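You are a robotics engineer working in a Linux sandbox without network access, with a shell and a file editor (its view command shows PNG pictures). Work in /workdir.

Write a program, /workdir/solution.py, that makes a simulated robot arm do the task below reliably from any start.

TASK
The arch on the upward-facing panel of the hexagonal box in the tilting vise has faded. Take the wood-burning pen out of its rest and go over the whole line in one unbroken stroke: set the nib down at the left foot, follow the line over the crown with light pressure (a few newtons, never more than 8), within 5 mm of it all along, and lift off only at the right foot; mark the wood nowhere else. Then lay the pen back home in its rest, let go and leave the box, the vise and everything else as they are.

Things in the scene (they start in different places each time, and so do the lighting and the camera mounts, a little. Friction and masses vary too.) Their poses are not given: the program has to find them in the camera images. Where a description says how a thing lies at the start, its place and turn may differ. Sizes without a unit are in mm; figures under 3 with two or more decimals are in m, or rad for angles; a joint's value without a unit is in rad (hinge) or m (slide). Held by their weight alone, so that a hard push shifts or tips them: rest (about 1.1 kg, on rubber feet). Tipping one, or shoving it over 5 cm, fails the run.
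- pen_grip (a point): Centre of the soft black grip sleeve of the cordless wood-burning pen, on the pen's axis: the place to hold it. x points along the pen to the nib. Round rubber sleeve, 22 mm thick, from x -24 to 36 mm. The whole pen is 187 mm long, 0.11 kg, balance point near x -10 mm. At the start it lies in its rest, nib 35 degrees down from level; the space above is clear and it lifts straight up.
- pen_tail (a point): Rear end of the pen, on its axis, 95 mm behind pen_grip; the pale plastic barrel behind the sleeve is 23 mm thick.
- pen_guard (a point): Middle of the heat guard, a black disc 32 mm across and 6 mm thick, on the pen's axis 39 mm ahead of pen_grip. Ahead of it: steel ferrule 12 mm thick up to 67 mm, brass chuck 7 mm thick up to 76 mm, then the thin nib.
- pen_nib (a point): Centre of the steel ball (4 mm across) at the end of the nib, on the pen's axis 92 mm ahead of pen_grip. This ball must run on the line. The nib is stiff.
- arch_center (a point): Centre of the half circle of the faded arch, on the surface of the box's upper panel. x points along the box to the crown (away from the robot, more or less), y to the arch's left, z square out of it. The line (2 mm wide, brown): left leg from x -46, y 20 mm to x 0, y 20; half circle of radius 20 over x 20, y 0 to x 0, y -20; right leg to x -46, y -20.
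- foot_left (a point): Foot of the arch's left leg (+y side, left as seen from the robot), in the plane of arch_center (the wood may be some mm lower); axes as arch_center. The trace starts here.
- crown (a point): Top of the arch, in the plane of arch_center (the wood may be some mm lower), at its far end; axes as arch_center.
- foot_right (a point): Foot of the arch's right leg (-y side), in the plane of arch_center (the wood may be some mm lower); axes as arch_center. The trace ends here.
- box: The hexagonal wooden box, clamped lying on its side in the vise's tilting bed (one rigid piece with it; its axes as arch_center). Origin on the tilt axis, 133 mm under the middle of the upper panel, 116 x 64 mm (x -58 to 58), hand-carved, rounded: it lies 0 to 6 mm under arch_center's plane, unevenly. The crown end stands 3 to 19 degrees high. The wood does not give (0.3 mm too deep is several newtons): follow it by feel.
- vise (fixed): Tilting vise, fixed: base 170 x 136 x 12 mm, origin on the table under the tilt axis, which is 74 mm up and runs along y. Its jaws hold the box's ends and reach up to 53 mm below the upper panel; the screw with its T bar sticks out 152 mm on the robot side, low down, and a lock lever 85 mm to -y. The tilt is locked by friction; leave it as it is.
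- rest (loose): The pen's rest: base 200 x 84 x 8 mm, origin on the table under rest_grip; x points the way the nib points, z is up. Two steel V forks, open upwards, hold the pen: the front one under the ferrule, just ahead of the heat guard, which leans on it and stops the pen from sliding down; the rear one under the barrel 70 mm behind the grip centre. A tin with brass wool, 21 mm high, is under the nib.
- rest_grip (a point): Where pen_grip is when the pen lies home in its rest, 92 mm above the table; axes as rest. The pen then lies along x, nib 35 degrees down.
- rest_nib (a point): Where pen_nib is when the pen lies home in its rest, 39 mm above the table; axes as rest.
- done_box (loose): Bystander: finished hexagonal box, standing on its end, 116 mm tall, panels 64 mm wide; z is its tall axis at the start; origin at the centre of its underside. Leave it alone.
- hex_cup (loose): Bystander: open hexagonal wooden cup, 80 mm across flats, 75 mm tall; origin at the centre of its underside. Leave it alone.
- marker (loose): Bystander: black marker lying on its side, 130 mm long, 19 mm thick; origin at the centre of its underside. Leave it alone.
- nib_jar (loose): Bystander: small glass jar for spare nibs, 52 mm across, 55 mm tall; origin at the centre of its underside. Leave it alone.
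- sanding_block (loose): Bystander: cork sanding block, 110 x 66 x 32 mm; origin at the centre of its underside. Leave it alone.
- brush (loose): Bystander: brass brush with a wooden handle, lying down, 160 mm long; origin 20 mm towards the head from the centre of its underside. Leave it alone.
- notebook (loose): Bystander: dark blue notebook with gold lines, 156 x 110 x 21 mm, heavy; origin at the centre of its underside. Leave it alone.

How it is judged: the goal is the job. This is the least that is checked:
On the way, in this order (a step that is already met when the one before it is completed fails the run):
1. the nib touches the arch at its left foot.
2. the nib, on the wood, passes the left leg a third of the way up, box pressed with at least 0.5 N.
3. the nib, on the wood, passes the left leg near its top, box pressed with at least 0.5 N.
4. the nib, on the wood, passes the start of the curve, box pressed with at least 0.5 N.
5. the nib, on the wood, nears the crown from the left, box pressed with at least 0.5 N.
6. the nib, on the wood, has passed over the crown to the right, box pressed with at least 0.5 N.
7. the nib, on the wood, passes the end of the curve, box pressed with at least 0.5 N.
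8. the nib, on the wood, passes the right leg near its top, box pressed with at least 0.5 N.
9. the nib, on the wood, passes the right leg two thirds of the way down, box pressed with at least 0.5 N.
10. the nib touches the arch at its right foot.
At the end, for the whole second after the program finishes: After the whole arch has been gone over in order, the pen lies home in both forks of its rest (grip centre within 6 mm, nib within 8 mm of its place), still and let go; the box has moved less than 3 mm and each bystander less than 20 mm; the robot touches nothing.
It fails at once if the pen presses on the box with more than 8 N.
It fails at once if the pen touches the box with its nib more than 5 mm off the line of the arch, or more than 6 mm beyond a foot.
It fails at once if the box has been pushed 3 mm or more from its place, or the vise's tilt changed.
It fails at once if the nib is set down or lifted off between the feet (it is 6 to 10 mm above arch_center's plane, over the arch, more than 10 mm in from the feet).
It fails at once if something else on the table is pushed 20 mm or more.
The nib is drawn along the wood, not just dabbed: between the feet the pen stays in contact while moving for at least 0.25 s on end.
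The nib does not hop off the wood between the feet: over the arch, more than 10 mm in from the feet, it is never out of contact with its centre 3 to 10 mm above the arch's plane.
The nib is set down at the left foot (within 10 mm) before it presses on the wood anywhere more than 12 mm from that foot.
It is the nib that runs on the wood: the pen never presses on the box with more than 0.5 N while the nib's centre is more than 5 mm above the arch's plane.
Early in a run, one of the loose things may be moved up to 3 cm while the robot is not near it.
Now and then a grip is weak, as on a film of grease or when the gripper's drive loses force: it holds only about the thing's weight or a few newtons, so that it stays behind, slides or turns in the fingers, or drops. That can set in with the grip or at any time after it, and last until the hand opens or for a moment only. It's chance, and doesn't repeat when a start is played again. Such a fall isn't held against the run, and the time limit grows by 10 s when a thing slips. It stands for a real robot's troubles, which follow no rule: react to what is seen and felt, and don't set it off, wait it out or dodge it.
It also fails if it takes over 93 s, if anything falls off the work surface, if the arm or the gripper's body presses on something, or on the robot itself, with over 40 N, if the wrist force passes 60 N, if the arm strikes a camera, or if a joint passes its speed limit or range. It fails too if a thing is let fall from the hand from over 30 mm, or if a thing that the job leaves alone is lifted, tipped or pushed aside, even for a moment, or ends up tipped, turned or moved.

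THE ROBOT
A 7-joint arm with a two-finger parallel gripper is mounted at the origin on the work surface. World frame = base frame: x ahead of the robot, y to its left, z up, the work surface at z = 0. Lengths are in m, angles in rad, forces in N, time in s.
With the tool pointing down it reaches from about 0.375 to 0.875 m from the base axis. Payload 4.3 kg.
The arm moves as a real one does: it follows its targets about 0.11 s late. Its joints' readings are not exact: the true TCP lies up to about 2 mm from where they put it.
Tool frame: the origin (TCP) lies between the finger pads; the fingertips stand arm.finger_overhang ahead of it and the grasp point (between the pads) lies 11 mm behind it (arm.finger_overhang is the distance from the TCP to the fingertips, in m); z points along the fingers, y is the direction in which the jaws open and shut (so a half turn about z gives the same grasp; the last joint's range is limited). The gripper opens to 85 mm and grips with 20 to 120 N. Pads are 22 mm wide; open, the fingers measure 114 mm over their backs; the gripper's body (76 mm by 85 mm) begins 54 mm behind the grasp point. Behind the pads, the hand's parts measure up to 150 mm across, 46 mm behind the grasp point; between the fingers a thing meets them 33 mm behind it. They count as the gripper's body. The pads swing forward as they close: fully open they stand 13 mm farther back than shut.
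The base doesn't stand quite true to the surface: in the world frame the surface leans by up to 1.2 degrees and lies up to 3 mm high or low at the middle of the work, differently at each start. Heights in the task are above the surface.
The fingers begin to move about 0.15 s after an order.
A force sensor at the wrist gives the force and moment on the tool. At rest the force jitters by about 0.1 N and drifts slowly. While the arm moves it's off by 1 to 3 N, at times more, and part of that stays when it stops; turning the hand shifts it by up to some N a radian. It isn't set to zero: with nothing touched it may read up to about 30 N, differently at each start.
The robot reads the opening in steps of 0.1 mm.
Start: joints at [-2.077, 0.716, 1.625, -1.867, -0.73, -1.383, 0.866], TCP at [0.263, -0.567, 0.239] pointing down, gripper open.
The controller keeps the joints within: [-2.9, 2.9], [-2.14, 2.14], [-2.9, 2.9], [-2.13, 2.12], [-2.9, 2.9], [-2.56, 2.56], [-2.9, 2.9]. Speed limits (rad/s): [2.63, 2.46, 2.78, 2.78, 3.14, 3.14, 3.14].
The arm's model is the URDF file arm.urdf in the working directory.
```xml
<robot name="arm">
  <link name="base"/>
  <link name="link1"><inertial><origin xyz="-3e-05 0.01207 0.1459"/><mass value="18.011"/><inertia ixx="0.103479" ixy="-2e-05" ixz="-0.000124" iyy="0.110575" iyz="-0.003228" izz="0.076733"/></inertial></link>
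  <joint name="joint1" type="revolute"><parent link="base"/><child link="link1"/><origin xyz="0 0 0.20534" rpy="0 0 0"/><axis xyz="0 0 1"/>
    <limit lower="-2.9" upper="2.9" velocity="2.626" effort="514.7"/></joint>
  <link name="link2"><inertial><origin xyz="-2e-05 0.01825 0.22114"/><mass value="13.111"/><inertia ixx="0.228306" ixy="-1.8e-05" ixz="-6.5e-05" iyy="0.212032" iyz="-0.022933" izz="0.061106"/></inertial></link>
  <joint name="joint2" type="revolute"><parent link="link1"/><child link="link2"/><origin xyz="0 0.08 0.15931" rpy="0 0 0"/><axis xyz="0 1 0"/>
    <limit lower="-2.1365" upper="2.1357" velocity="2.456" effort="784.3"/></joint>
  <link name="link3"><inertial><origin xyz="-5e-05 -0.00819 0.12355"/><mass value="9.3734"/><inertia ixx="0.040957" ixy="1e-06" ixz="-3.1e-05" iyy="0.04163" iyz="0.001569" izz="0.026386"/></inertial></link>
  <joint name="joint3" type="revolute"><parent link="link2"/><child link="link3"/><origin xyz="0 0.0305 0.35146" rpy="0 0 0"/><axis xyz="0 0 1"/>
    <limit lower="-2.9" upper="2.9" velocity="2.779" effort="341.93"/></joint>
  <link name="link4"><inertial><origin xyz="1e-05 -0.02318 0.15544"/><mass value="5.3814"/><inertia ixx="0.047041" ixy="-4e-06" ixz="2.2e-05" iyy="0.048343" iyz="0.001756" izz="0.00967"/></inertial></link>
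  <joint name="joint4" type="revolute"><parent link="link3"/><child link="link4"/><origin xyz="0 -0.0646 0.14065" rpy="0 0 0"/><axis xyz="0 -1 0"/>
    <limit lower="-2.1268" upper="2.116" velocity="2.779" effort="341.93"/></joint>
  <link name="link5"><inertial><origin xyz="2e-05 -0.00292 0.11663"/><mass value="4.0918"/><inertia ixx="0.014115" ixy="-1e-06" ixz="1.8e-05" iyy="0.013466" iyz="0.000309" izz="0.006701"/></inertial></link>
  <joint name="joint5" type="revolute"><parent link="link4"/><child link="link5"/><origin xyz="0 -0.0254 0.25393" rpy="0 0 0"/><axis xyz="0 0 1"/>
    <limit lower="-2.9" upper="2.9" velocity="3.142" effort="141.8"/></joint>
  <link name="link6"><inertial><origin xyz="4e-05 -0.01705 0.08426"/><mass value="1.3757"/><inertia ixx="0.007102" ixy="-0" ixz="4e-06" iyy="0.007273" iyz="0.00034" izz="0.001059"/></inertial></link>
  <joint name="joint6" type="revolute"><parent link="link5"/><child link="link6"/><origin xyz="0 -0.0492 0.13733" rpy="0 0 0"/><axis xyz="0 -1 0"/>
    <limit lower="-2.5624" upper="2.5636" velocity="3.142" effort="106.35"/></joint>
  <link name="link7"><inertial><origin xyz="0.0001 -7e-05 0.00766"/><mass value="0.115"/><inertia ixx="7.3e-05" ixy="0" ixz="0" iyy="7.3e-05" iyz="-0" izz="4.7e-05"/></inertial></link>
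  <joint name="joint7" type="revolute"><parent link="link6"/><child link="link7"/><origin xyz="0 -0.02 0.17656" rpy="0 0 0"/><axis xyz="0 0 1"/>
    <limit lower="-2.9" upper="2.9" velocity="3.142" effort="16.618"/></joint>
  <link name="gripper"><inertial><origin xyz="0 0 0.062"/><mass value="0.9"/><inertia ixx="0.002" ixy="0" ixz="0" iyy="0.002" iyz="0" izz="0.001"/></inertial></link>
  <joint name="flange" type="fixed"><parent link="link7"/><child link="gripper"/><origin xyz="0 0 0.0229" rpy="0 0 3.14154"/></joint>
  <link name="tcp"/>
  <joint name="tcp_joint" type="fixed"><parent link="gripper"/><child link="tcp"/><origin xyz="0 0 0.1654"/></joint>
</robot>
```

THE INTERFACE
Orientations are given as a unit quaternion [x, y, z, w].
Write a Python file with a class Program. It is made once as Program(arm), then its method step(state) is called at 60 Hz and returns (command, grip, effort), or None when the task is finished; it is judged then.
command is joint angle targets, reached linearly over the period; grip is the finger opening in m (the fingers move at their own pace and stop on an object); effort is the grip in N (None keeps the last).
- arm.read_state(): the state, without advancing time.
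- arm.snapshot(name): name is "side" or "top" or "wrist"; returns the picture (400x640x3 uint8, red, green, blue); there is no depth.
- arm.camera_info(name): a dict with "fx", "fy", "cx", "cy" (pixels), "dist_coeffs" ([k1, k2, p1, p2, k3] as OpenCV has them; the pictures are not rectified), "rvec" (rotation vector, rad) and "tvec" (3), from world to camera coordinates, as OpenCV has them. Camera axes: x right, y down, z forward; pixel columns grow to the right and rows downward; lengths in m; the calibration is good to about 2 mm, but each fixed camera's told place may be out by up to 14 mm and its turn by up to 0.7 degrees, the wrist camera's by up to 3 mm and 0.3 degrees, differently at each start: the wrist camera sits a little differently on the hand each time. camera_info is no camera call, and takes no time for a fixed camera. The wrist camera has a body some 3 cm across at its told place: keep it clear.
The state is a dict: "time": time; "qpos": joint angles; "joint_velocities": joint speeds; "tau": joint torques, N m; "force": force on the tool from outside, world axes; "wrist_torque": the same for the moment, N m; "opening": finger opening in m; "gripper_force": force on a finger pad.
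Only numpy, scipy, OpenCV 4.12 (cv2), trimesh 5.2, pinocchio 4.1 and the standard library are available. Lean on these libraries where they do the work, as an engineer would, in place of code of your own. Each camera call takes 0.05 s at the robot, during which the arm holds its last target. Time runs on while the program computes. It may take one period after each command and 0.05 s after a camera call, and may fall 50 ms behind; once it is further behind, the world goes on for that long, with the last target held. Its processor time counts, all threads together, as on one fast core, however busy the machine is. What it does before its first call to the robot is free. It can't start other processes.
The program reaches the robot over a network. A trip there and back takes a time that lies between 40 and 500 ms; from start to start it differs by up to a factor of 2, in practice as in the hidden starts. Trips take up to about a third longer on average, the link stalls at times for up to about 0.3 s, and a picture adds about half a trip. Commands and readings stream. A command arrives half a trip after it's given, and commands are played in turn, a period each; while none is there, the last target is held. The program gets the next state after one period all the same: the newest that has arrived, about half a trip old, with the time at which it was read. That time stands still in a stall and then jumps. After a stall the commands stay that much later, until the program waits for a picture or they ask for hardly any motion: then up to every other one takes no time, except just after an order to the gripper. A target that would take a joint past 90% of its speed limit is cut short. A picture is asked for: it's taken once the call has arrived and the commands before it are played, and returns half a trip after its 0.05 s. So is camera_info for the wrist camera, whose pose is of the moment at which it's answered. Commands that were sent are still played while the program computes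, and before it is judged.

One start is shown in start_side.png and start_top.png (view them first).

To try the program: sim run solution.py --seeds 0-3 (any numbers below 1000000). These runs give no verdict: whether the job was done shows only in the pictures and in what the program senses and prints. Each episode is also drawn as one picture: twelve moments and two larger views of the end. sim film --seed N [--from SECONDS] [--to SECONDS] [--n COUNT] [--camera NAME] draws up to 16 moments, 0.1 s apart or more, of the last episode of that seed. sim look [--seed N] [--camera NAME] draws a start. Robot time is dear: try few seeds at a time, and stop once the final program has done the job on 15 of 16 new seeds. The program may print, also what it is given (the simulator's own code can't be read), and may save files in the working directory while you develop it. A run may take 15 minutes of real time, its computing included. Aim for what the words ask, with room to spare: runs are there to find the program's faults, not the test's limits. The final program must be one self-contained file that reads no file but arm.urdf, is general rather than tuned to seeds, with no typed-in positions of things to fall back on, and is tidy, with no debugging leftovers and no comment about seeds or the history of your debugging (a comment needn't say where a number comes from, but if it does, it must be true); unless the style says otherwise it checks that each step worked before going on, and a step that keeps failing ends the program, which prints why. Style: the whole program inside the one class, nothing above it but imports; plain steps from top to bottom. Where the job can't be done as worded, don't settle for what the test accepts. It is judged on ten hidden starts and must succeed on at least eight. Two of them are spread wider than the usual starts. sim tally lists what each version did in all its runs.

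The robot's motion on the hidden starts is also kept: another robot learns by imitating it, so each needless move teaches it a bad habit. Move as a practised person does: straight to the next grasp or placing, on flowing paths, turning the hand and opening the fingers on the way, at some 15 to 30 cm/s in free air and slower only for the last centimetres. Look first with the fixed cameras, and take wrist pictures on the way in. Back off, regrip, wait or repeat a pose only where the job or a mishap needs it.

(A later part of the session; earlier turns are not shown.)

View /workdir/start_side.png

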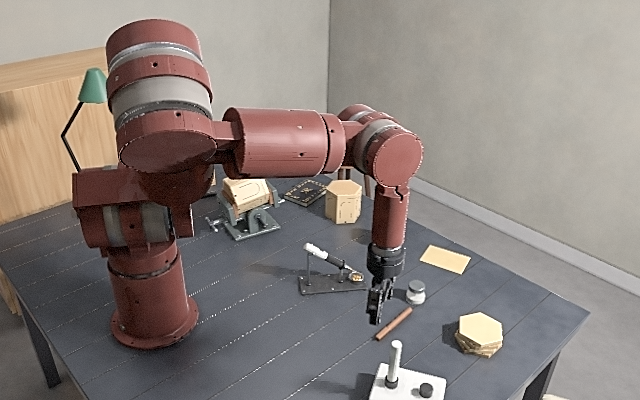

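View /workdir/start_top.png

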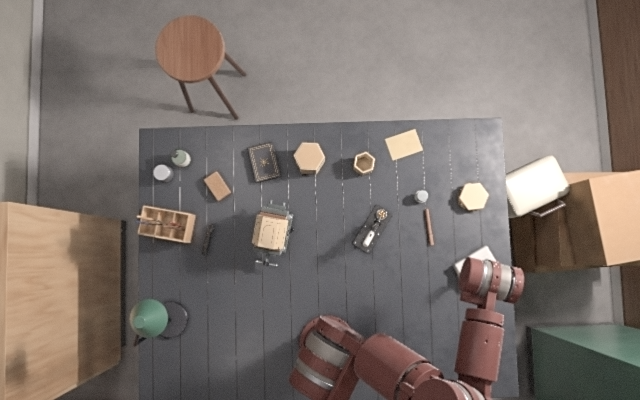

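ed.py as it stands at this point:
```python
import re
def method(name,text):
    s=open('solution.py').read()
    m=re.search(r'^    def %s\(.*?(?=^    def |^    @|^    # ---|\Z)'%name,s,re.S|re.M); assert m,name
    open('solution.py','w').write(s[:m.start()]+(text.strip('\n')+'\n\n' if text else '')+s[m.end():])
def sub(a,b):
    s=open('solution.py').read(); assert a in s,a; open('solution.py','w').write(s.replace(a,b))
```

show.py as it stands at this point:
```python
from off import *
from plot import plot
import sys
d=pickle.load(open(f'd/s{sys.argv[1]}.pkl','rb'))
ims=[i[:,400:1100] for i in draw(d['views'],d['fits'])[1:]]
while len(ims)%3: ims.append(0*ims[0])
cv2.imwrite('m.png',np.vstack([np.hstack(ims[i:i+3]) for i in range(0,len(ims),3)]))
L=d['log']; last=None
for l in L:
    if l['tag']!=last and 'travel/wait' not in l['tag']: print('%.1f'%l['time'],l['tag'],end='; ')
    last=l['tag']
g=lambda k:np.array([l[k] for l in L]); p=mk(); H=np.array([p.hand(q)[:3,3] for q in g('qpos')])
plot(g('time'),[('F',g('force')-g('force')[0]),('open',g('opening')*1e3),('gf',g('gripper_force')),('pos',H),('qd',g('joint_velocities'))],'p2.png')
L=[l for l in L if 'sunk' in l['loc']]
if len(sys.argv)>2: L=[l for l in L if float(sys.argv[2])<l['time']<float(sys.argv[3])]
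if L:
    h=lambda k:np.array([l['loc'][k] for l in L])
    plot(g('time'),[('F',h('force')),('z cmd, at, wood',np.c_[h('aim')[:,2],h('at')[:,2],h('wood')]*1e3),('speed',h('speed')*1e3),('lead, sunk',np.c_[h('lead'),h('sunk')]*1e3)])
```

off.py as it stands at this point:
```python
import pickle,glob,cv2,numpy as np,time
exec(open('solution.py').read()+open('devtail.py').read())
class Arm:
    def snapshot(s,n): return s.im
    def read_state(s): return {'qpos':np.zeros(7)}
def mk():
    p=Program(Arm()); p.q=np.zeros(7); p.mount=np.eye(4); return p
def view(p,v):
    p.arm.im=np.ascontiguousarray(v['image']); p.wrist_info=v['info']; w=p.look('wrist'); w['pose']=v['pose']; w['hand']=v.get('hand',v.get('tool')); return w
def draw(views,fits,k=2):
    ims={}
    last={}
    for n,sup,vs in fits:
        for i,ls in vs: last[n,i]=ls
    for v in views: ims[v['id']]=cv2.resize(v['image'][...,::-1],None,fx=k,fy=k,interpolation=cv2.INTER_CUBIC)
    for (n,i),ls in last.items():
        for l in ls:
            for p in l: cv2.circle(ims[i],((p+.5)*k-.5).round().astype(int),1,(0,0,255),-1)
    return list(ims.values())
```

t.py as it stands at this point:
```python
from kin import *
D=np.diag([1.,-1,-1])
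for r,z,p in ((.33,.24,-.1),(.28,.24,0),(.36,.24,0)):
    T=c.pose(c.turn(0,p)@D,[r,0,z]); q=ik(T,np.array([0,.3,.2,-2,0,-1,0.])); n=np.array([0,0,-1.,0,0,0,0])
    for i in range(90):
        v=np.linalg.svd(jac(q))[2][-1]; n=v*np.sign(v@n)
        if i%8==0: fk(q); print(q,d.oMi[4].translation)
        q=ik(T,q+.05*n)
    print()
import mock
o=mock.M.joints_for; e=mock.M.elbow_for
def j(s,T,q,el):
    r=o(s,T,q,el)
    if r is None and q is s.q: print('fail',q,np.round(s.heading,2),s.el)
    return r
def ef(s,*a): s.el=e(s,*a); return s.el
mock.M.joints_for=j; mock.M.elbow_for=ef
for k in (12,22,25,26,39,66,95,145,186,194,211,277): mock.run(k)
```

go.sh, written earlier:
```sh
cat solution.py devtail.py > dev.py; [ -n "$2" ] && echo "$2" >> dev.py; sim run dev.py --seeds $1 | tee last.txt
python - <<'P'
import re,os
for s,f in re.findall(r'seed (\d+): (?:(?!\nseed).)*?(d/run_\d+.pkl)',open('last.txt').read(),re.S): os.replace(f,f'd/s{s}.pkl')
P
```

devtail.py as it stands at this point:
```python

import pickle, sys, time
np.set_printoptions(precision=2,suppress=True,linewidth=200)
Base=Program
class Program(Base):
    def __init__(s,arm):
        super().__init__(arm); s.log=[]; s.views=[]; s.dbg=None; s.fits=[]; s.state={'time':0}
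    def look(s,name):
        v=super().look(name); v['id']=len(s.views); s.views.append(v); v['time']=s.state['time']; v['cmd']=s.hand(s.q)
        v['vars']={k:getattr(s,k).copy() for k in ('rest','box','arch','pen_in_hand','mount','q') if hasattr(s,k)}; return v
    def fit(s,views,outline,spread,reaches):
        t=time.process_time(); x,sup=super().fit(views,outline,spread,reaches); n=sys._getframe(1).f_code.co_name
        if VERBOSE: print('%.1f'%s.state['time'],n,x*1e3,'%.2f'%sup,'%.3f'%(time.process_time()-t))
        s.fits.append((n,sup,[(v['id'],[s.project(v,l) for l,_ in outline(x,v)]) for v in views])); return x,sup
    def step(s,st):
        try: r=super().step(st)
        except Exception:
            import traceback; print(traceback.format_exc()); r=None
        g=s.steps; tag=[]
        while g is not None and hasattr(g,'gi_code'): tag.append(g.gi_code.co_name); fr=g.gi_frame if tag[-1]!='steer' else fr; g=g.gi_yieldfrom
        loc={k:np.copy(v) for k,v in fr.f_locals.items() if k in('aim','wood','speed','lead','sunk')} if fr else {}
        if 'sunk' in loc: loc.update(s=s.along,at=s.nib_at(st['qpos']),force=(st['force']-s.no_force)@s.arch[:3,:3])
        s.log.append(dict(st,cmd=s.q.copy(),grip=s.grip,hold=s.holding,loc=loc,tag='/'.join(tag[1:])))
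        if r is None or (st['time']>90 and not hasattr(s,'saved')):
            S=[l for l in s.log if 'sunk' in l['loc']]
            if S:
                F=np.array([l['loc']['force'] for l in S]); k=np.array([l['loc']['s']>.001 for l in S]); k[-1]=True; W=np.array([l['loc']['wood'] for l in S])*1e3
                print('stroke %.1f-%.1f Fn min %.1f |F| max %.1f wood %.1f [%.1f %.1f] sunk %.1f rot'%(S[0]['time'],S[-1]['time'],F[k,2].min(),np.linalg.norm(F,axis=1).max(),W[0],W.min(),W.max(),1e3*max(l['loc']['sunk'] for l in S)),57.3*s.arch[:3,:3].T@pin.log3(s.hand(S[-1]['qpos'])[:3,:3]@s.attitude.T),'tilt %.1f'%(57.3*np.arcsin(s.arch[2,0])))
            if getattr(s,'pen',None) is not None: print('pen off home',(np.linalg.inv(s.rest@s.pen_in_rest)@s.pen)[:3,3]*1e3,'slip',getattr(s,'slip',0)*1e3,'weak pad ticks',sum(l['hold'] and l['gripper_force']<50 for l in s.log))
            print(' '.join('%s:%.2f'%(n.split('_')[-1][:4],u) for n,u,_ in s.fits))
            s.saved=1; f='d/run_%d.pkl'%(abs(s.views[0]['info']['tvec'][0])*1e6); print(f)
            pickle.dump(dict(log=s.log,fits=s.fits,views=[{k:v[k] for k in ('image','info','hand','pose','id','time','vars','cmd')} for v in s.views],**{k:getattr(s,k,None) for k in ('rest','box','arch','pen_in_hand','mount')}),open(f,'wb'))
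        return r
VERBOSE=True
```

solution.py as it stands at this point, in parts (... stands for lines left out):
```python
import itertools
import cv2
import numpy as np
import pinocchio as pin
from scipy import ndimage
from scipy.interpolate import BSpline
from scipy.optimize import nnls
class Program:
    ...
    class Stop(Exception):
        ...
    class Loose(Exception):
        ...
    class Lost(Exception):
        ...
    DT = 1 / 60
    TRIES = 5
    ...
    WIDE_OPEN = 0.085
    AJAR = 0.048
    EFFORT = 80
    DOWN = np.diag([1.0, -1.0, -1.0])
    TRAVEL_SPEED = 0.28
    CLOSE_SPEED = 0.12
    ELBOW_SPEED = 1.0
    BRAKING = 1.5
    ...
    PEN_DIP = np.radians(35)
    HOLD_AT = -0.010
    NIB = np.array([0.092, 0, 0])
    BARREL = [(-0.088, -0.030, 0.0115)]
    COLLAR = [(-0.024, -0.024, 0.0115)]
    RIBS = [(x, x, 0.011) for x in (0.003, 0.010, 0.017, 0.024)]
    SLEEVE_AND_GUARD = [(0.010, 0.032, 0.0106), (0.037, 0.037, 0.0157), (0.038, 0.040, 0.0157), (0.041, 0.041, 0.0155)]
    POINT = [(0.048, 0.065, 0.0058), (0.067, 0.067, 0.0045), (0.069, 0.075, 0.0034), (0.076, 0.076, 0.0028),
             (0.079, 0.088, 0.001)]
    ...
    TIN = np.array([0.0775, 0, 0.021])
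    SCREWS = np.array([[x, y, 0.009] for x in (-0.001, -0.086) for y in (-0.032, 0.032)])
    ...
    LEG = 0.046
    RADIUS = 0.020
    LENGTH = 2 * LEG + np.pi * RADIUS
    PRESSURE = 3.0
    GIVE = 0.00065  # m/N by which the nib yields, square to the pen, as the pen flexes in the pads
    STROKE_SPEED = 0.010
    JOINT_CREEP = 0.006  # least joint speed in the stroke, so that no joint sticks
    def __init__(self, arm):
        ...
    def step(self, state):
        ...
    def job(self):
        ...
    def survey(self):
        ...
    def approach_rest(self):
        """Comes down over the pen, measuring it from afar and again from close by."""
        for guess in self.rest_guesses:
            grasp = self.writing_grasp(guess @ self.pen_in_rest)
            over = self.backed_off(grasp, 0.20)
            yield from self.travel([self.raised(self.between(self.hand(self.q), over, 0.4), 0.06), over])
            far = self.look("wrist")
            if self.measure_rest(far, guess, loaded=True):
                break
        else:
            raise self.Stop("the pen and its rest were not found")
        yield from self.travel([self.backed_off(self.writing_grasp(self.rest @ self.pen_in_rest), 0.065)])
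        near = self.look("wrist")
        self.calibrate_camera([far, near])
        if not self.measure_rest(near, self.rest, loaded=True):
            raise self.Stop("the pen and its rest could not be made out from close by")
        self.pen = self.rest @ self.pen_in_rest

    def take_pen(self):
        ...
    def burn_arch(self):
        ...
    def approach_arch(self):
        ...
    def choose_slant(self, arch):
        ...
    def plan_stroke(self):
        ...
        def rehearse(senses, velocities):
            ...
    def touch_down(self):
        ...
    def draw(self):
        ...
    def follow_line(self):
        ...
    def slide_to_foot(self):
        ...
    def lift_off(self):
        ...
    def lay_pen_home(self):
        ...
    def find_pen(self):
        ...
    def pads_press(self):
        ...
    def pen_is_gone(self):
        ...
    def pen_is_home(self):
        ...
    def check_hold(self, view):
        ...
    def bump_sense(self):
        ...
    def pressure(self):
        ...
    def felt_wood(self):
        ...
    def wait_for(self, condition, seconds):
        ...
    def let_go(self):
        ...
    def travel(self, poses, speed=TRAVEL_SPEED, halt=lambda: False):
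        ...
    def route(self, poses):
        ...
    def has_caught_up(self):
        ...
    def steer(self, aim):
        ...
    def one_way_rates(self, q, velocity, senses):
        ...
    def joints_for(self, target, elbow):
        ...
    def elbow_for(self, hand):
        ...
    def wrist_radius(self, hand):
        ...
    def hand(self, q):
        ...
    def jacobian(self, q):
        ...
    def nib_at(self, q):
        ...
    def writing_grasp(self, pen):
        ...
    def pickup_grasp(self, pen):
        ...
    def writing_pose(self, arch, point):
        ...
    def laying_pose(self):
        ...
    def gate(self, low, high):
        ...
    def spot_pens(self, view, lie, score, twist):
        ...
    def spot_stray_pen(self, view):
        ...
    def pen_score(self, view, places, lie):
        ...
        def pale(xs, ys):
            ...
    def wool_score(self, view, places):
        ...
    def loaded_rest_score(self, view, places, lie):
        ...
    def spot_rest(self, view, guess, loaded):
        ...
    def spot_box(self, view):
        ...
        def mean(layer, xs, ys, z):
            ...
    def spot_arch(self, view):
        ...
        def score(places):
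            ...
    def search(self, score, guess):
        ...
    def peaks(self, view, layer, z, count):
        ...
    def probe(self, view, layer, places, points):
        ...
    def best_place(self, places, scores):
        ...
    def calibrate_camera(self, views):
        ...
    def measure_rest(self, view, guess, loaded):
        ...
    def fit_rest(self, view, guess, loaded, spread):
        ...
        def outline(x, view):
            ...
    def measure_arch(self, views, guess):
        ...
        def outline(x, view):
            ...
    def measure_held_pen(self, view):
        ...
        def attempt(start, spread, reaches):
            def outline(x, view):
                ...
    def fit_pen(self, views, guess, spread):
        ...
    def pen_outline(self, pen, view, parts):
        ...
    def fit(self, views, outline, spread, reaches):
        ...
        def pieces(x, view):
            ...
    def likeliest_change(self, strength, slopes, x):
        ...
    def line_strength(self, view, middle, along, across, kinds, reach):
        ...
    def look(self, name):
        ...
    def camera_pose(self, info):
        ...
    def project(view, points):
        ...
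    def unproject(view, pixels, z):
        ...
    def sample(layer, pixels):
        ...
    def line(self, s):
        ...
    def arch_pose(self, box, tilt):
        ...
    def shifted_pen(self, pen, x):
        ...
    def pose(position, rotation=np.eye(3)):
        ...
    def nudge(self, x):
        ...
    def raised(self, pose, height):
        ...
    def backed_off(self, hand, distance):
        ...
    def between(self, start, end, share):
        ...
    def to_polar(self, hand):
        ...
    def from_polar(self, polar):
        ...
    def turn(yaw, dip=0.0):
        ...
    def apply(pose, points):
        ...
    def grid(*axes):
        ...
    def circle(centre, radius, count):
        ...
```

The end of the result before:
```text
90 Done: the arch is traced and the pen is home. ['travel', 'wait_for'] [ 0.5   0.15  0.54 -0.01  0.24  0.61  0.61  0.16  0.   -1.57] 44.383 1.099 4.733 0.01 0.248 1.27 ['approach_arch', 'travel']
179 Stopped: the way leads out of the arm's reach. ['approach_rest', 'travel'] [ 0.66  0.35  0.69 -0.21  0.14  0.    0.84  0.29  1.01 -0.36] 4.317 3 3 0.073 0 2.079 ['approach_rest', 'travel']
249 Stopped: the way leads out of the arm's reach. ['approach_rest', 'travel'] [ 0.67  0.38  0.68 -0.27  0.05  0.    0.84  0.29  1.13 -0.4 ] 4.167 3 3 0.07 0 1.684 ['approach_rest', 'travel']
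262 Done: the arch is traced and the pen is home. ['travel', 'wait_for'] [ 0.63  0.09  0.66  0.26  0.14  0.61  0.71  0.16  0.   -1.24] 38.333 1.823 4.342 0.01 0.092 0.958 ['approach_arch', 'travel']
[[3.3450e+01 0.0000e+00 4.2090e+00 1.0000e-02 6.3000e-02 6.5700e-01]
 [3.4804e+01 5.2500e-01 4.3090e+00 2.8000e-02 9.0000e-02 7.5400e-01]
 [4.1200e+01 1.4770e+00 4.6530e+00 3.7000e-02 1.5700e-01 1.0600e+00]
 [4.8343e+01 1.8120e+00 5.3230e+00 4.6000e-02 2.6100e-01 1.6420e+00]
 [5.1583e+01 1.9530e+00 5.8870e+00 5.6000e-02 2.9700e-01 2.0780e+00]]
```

```bash
cd /workdir; python - <<'E'
from ed import *
sub('''            grasp = self.writing_grasp(guess @ self.pen_in_rest)
            over = self.backed_off(grasp, 0.20)
''','''            over = guess @ self.pose([-0.005, 0, 0.28], self.DOWN)
''')
E
sed -i 's/^VERBOSE=True/VERBOSE=False/' devtail.py; for s in 1 24 35 44 47; do bash go.sh $s; done; python show.py 24
```

View /workdir/m.png

```text
seed 1: ran (44.23 s, 0.42 s of it while the program computed)
  peaks (forces smoothed over 0.04 s; joint_speed as a share of its limit): {'wrist_N': 19.98, 'joint_speed': 0.31}
  printed:
    Stopped: the pen does not go down into its forks.
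    stroke 16.3-32.2 Fn min 1.9 |F| max 5.0 wood 0.1 [-0.3 3.5] sunk 0.3 rot [3.31 2.91 0.1 ] tilt 14.8
    pen off home [0.11 1.38 0.16] slip [-0.07  0.18  2.4  17.39 -0.97] weak pad ticks 0
    rest:0.15 rest:0.82 came:0.89 rest:0.86 atte:0.71 atte:0.81 arch:0.97 atte:0.82 atte:0.82 arch:0.96 rest:0.81 atte:0.72 atte:0.74 rest:0.92 atte:0.68 atte:0.71 rest:0.92 atte:0.68 atte:0.68
    d/run_35715.pkl
seed 1 drawn, picture: /workdir/pics/film_10_1.png
1 run
seed 24: ran (42.08 s, 0.42 s of it while the program computed)
  peaks (forces smoothed over 0.04 s; joint_speed as a share of its limit): {'wrist_N': 10.15, 'joint_speed': 0.39}
  printed:
    Done: the arch is traced and the pen is home.
    stroke 15.8-34.0 Fn min 1.7 |F| max 4.9 wood -0.3 [-1.1 1.3] sunk 0.2 rot [ 6.92  9.58 -0.89] tilt 6.3
    pen off home [ 0.02 -0.51 -0.3 ] slip [ 0.08 -0.14  0.56  7.05 -1.4 ] weak pad ticks 0
    rest:0.42 rest:0.89 came:0.91 rest:0.77 atte:0.74 atte:0.76 arch:1.00 atte:0.71 atte:0.74 arch:1.00 rest:0.72 atte:0.76 atte:0.75 rest:0.87 pen:0.81
    d/run_21776.pkl
seed 24 drawn, picture: /workdir/pics/film_11_24.png
1 run
seed 35: ran (43.88 s, 0.49 s of it while the program computed)
  peaks (forces smoothed over 0.04 s; joint_speed as a share of its limit): {'wrist_N': 19.35, 'joint_speed': 0.35}
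  printed:
    Done: the arch is traced and the pen is home.
    stroke 16.0-31.9 Fn min 1.6 |F| max 5.1 wood -1.8 [-2.1 2.0] sunk 0.2 rot [-1.32  9.57 -0.62] tilt 8.5
    pen off home [-0.43 -0.1   0.6 ] slip [-0.09  0.37  1.91 19.12 -1.9 ] weak pad ticks 0
    rest:0.47 rest:0.85 came:0.71 rest:0.86 atte:0.68 atte:0.75 arch:1.00 atte:0.76 atte:0.78 arch:0.96 rest:0.81 atte:0.77 atte:0.75 rest:0.90 atte:0.74 atte:0.74 rest:0.86 atte:0.73 atte:0.75 rest:0.98 pen:0.76
    d/run_16209.pkl
seed 35 drawn, picture: /workdir/pics/film_12_35.png
1 run
seed 44: ran (43.49 s, 0.42 s of it while the program computed)
  peaks (forces smoothed over 0.04 s; joint_speed as a share of its limit): {'wrist_N': 43.29, 'joint_speed': 0.71}
  printed:
    Stopped: the pen does not go down into its forks.
    stroke 14.8-33.0 Fn min 0.6 |F| max 6.0 wood -3.8 [-4.3 4.2] sunk 0.3 rot [-2.73  8.09 -0.93] tilt 14.1
    pen off home [0.02 0.78 0.84] slip [-0.03  0.31  2.12 19.42 -1.9 ] weak pad ticks 0
    rest:0.80 came:0.79 rest:0.78 atte:0.76 atte:0.75 arch:0.94 atte:0.79 atte:0.80 arch:0.91 rest:0.84 atte:0.70 atte:0.77 rest:0.88 atte:0.71 atte:0.74 rest:0.93 atte:0.73 atte:0.73
    d/run_21457.pkl
seed 44 drawn, picture: /workdir/pics/film_13_44.png
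1 run
seed 47: ran (40.58 s, 0.5 s of it while the program computed)
  peaks (forces smoothed over 0.04 s; joint_speed as a share of its limit): {'wrist_N': 5.81, 'joint_speed': 0.37}
  printed:
    Done: the arch is traced and the pen is home.
    stroke 15.6-31.8 Fn min 1.8 |F| max 6.3 wood -1.2 [-1.6 5.2] sunk 0.2 rot [-6.72  4.77 -1.34] tilt 13.5
    pen off home [0.21 0.44 0.15] slip [ 0.45  0.39  0.02  9.14 -0.08] weak pad ticks 0
    rest:0.45 rest:0.80 came:0.69 rest:0.68 atte:0.71 atte:0.69 arch:0.94 atte:0.66 atte:0.66 arch:0.95 rest:0.79 atte:0.74 atte:0.73 rest:0.83 pen:0.71
    d/run_39578.pkl
seed 47 drawn, picture: /workdir/pics/film_14_47.png
1 run
0.0 approach_rest/travel; 4.3 approach_rest/travel; 5.8 take_pen/travel; 7.0 take_pen/wait_for; 7.4 burn_arch/approach_arch/travel; 10.2 burn_arch/approach_arch/travel; 11.7 burn_arch/touch_down/steer; 15.8 burn_arch/draw/follow_line/steer; 34.0 burn_arch/lift_off/steer; 34.4 lay_pen_home/travel; 37.9 lay_pen_home/travel; 39.3 lay_pen_home/let_go/wait_for; 39.5 lay_pen_home/travel; 40.5 ;
```

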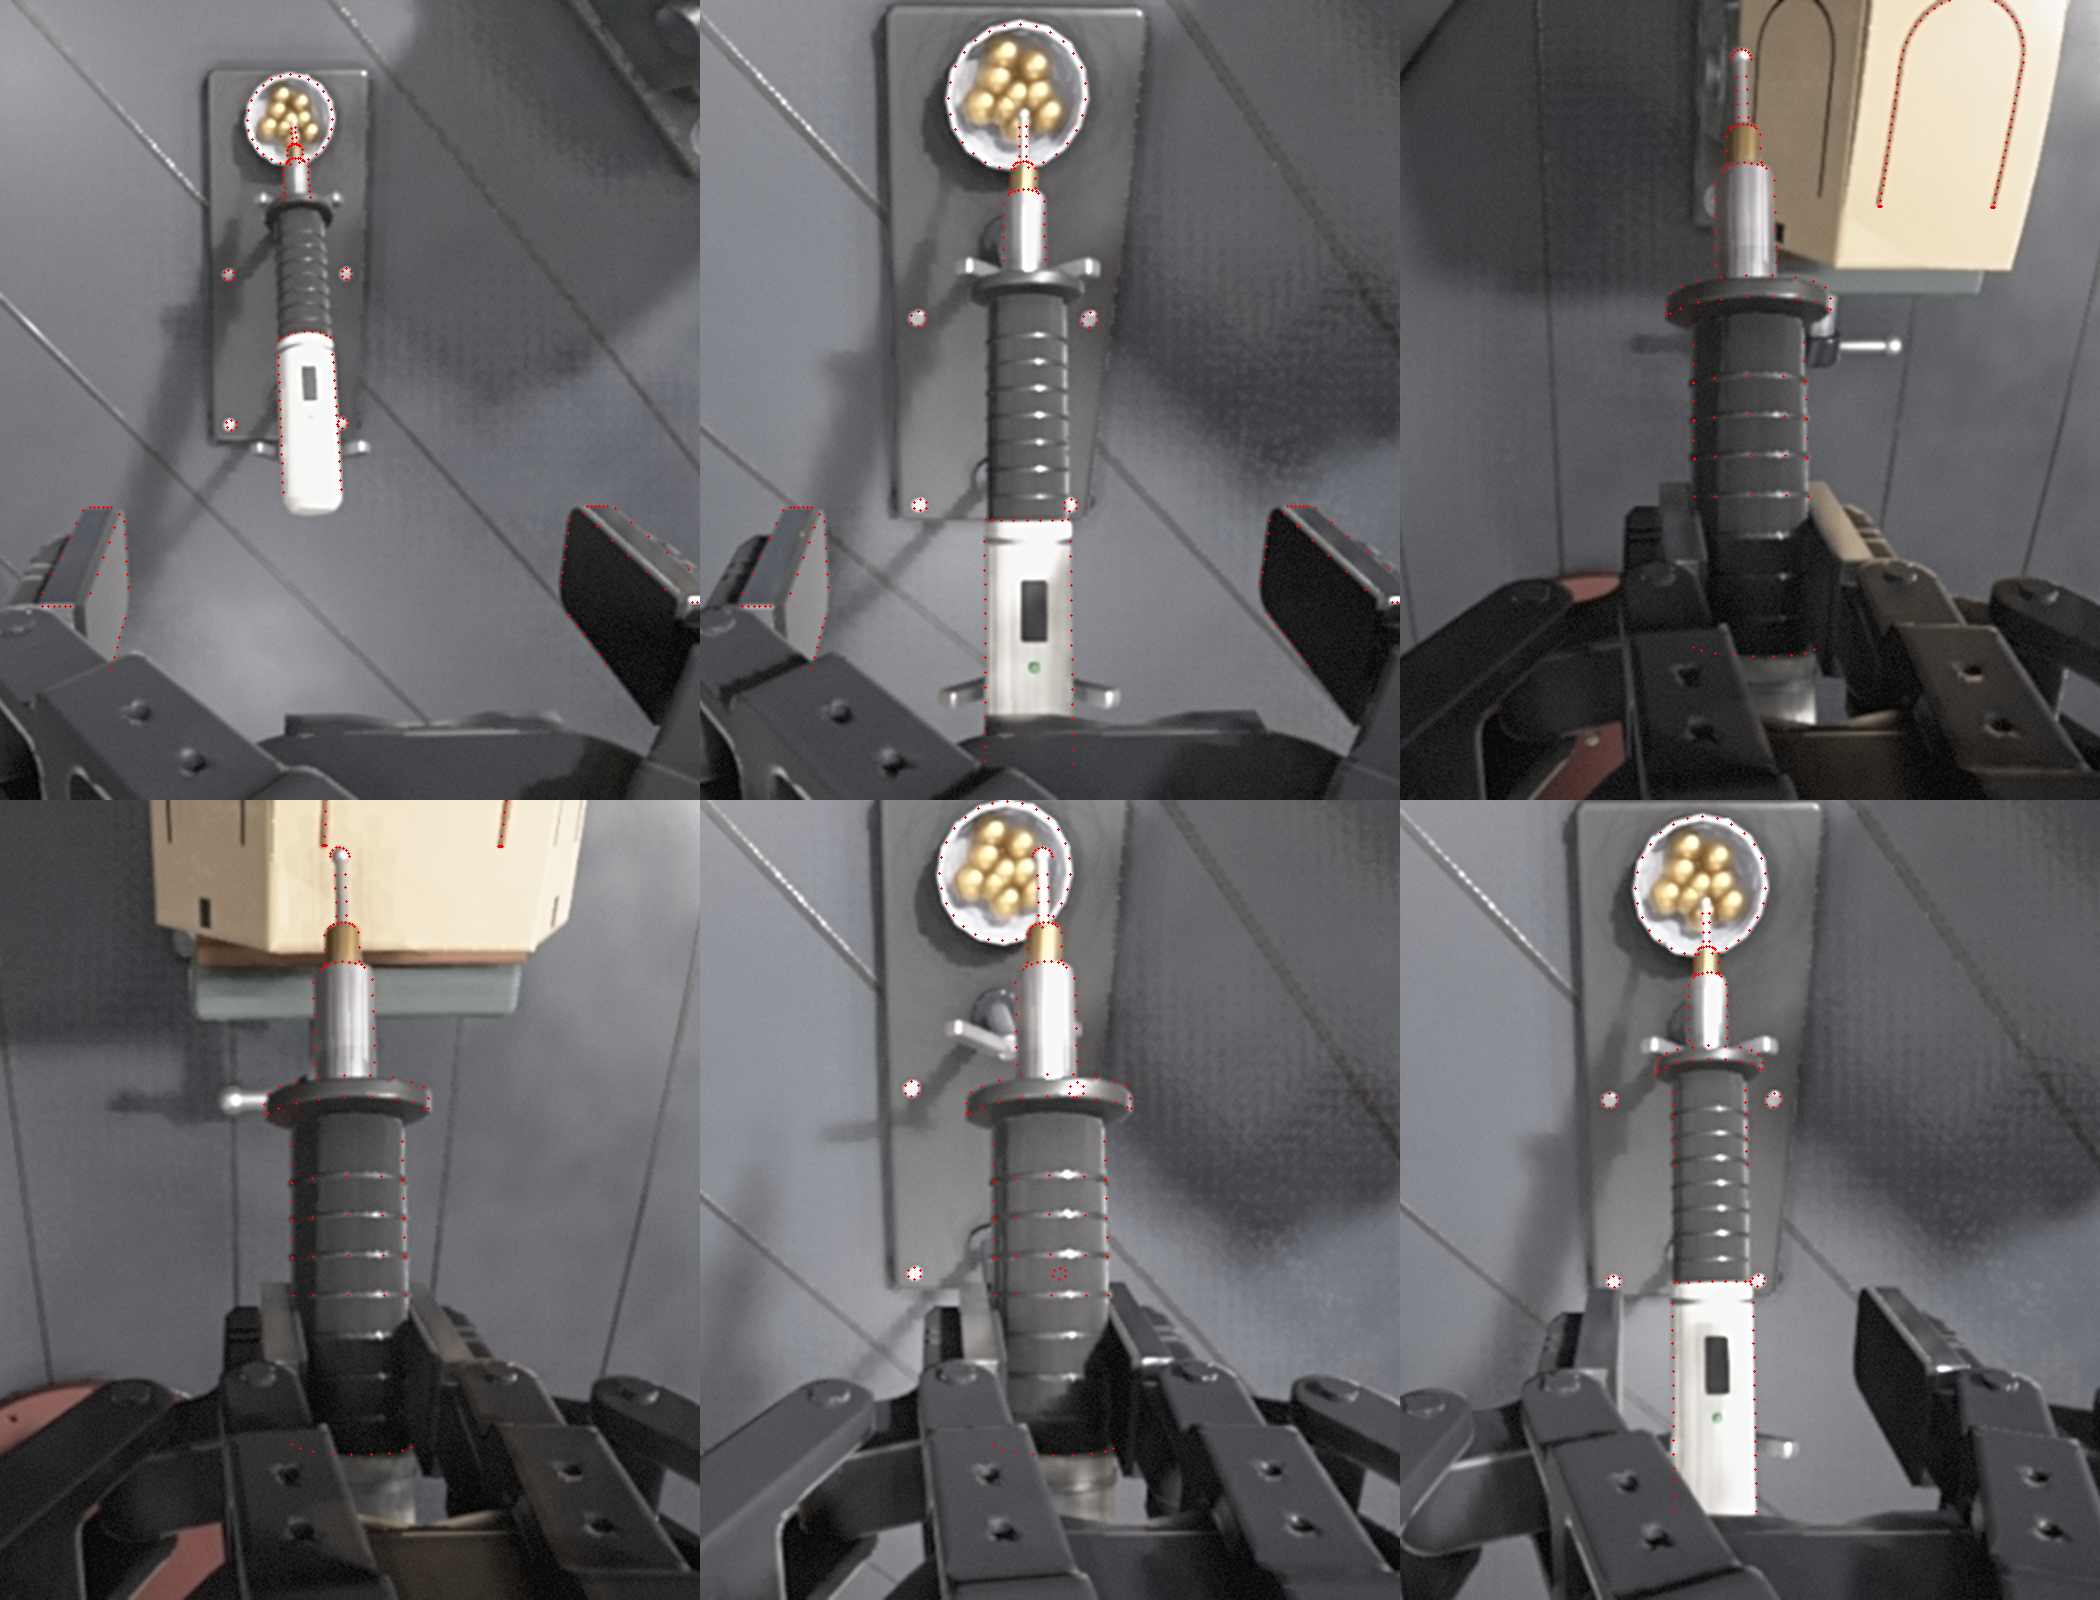

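```bash
cd /workdir; python show.py 47; cp p.png pa.png; cp m.png ma.png; echo; python show.py 44; python -c "
import cv2,numpy as np
cv2.imwrite('p.png',np.vstack([cv2.imread('p.png')[:660],cv2.imread('pa.png')[:660],cv2.imread('p2.png')[:220]]))
cv2.imwrite('m.png',np.vstack([np.hstack([cv2.imread(f)[:450,1400:],cv2.imread(f)[800:1250,:1400]]) for f in ('m.png','ma.png')]))"
```

View /workdir/p.png

View /workdir/m.png

```text
0.0 approach_rest/travel; 2.8 approach_rest/travel; 4.2 take_pen/travel; 5.3 take_pen/wait_for; 5.7 burn_arch/approach_arch/travel; 9.6 burn_arch/approach_arch/travel; 11.3 burn_arch/touch_down/steer; 15.6 burn_arch/draw/follow_line/steer; 31.8 burn_arch/lift_off/steer; 32.2 lay_pen_home/travel; 36.5 lay_pen_home/travel; 37.8 lay_pen_home/let_go/wait_for; 38.1 lay_pen_home/travel; 39.0 ; 
0.0 approach_rest/travel; 3.1 approach_rest/travel; 4.5 take_pen/travel; 5.7 take_pen/wait_for; 6.1 burn_arch/approach_arch/travel; 8.0 burn_arch/approach_arch/travel; 9.6 burn_arch/touch_down/steer; 14.8 burn_arch/draw/follow_line/steer; 33.0 burn_arch/lift_off/steer; 33.4 lay_pen_home/travel; 35.8 lay_pen_home/travel; 37.1 lay_pen_home/travel; 37.9 lay_pen_home/travel; 39.1 lay_pen_home/travel; 40.0 lay_pen_home/travel; 41.2 lay_pen_home/travel; 42.1 ;
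```

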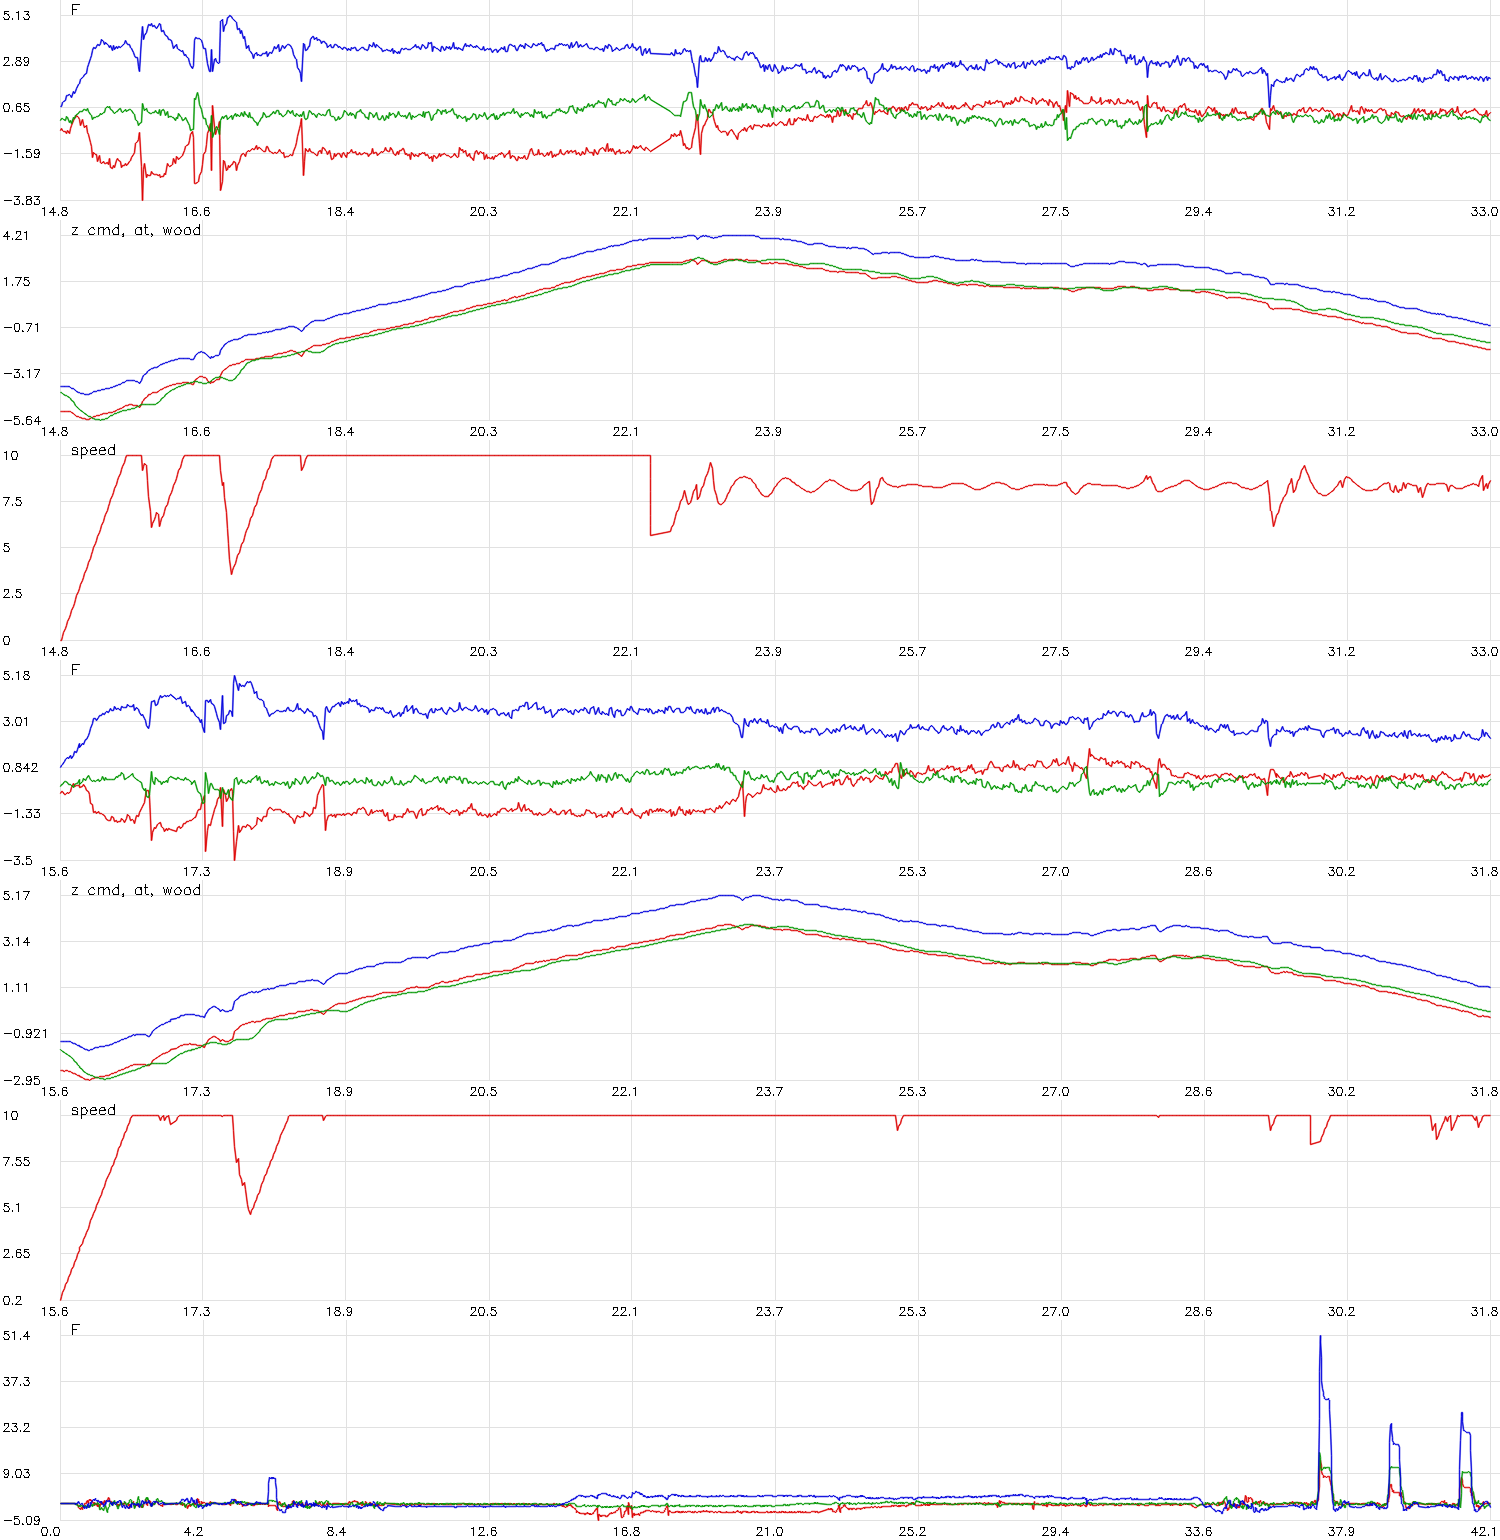

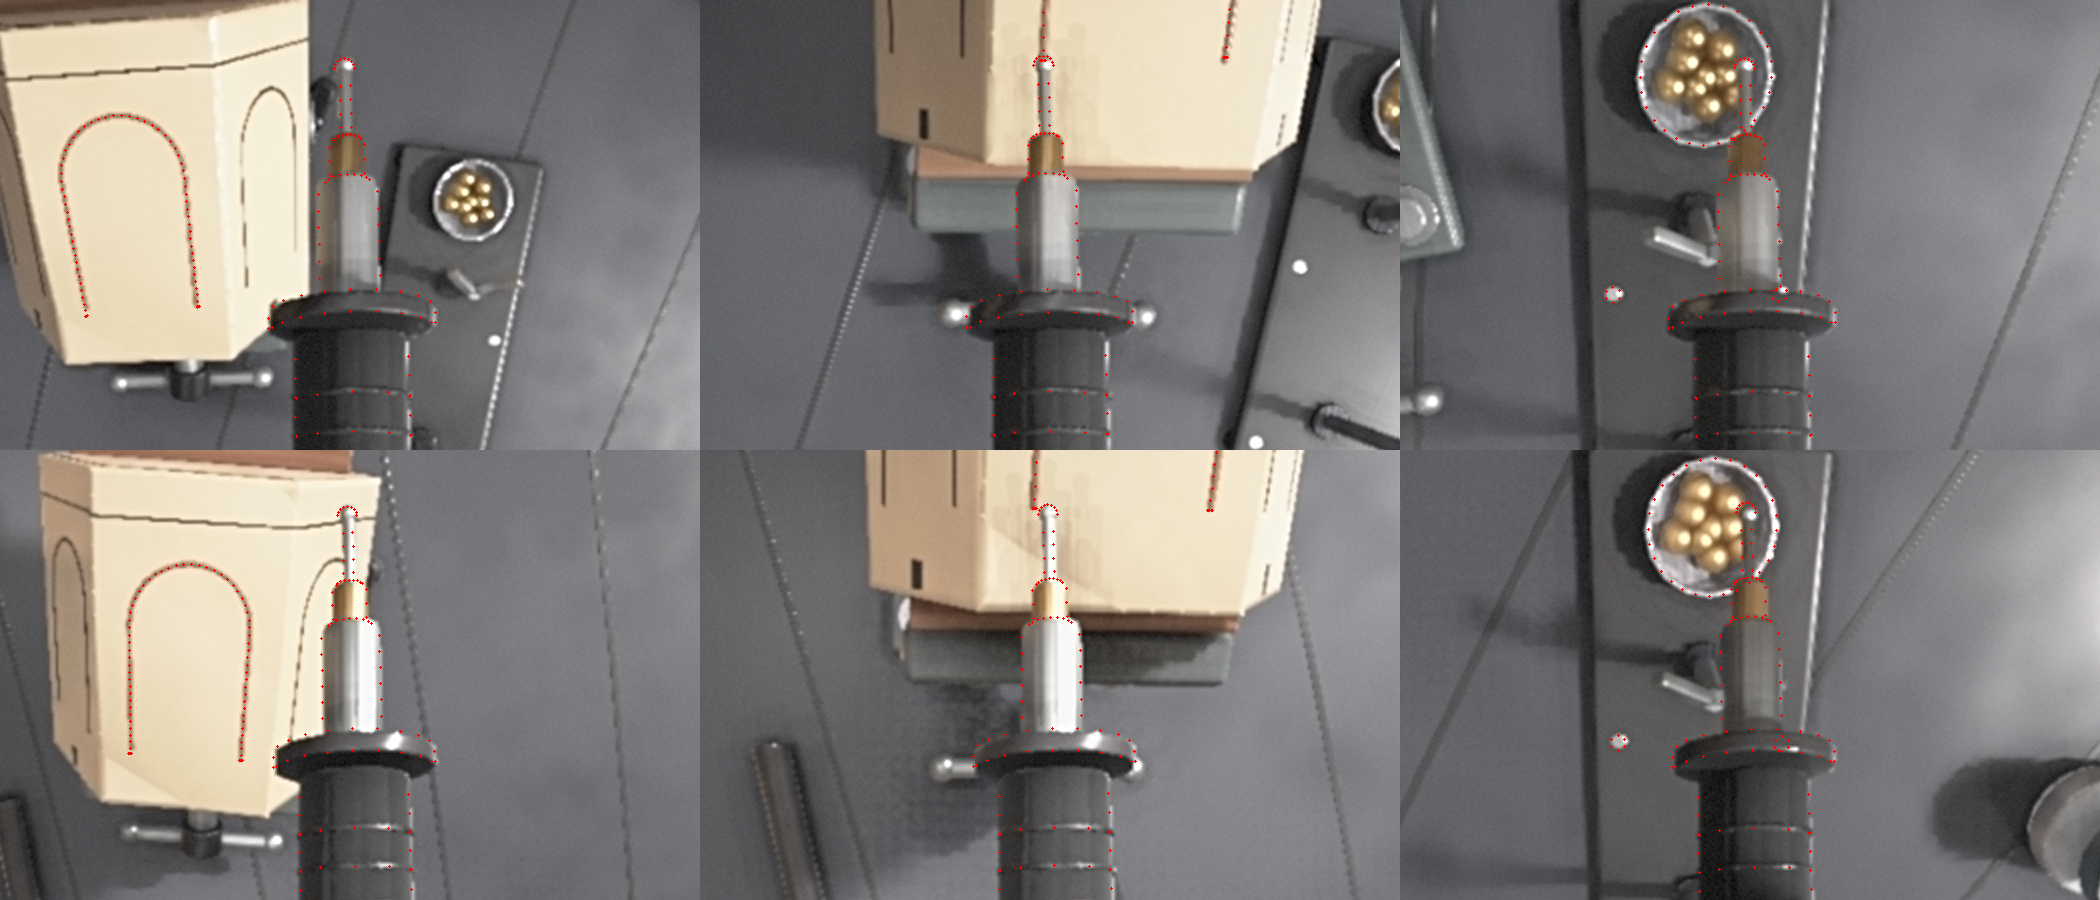

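```bash
cd /workdir; cat > t.py <<'E'
from off import *
p=mk(); S=[]
for s in (0,1,2,24,35,44,47):
    d=pickle.load(open(f'd/s{s}.pkl','rb')); V=d['views']
    for v in V[3:6]: S.append((s,dict(view(p,v),pose=d['mount']),V[3]['vars']['pen_in_hand']))
N='collar rib0 rib3 sleeve g0 g1 gr gr1 fer ferx ch chx rod'.split()
P=np.array([-24,3,24,10.6,37,41,15.7,15.5,5.8,67,3.4,76,1])/1e3
def ol(P,pen,v):
    c,r0,r3,sl,g0,g1,gr,gr1,fer,fx,ch,cx,rod=P
    ball=p.circle([0,0,0],.002,16)[8:]@v['pose'][:3,:3].T+p.apply(pen,p.NIB)
    ribs=[(l[::2],1) for l,_ in p.pen_outline(pen,v,[(x,x,.011) for x in np.linspace(r0,r3,4)])]
    return p.pen_outline(pen,v,[(c,c,.0115),(.01,.032,sl),(g0,g0,gr),(.038,.04,gr),(g1,g1,gr1),(.048,.065,fer),(fx,fx,.0045),(.069,.075,ch),(cx,cx,.0028),(.079,.088,rod)])+ribs+[(ball,0)]
def ev(): 
    R=np.array([np.r_[p.fit([v],lambda x,v:ol(P,p.shifted_pen(g,x),v),[.005,.0004,.004,.08,.003],(28,8,2,2))] for s,v,g in S])*1e3; print(R.mean(0),R.std(0)); return R
ev()
for it in range(3):
    R=np.array([np.r_[p.fit([v],lambda x,v:ol(P+x[5:],p.shifted_pen(g,x[:5]),v),[.0005,.0004,.0001,.001,.003]+[.0003]*13,(3,2,2))] for s,v,g in S]); P+=np.median(R[:,5:-1],0); print(dict(zip(N,(P*1e3).round(2).tolist())),R[:,:5].mean(0)*1e3,R[:,-1].mean())
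print(ev())
E
python t.py
```

```text
[  0.02   0.15   1.24  16.56  -1.32 746.23] [ 0.26  0.19  0.98  7.76  1.66 46.85]
{'collar': -24.14, 'rib0': 3.06, 'rib3': 24.17, 'sleeve': 10.58, 'g0': 37.24, 'g1': 40.95, 'gr': 15.58, 'gr1': 15.48, 'fer': 5.87, 'ferx': 67.01, 'ch': 3.39, 'chx': 75.95, 'rod': 1.07} [ 0.13  0.12 -0.    0.12 -0.55] 0.7697568222034332
{'collar': -24.14, 'rib0': 3.1, 'rib3': 24.25, 'sleeve': 10.56, 'g0': 37.36, 'g1': 40.93, 'gr': 15.46, 'gr1': 15.47, 'fer': 5.89, 'ferx': 67.04, 'ch': 3.4, 'chx': 75.97, 'rod': 1.13} [ 0.09  0.11 -0.    0.08 -0.54] 0.7760238587147047
{'collar': -24.13, 'rib0': 3.11, 'rib3': 24.31, 'sleeve': 10.56, 'g0': 37.43, 'g1': 40.95, 'gr': 15.41, 'gr1': 15.46, 'fer': 5.9, 'ferx': 67.05, 'ch': 3.41, 'chx': 76.0, 'rod': 1.18} [ 0.06  0.14 -0.    0.06 -0.84] 0.7726516534377517
[ -0.01   0.17   0.47   7.11  -1.21 774.84] [ 0.25  0.17  1.2   8.57  1.28 34.45]
[[  0.25   0.27  -1.24  -2.82  -1.31 732.89]
 [  0.04  -0.02   0.02  10.92   1.31 773.38]
 [ -0.39   0.19   1.18  29.11  -2.05 704.81]
 [ -0.26   0.27   2.57  11.18  -1.1  803.13]
 [ -0.29   0.22   2.79  13.63  -0.49 826.18]
 [ -0.1    0.17   1.67   6.05   0.15 767.56]
 [ -0.15   0.05  -0.65  -1.38  -3.45 841.02]
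 [ -0.17   0.02  -0.55   0.29  -2.66 780.49]
 [ -0.11   0.    -0.93  -2.28  -2.39 761.24]
 [ -0.23  -0.12   0.97  16.25  -0.52 779.57]
 [  0.02   0.18  -0.28  -2.9   -0.05 772.24]
 [  0.08  -0.17  -0.01   0.56  -0.3  739.17]
 [ -0.22   0.35   1.55  15.94   0.06 802.56]
 [ -0.16   0.44   0.95   2.97  -1.67 794.13]
 [ -0.15   0.35   1.31  11.16  -0.8  769.83]
 [ -0.05   0.01   1.69  17.98  -0.07 781.27]
 [  0.36   0.34  -0.22  -3.71  -2.59 837.34]
 [ -0.04   0.14   1.42  13.26  -0.7  743.08]
 [  0.49   0.18  -1.     8.02  -2.46 754.92]
 [  0.52   0.3   -1.     6.1   -3.75 726.65]
 [  0.36   0.37  -0.41  -0.94  -0.55 780.16]]
```

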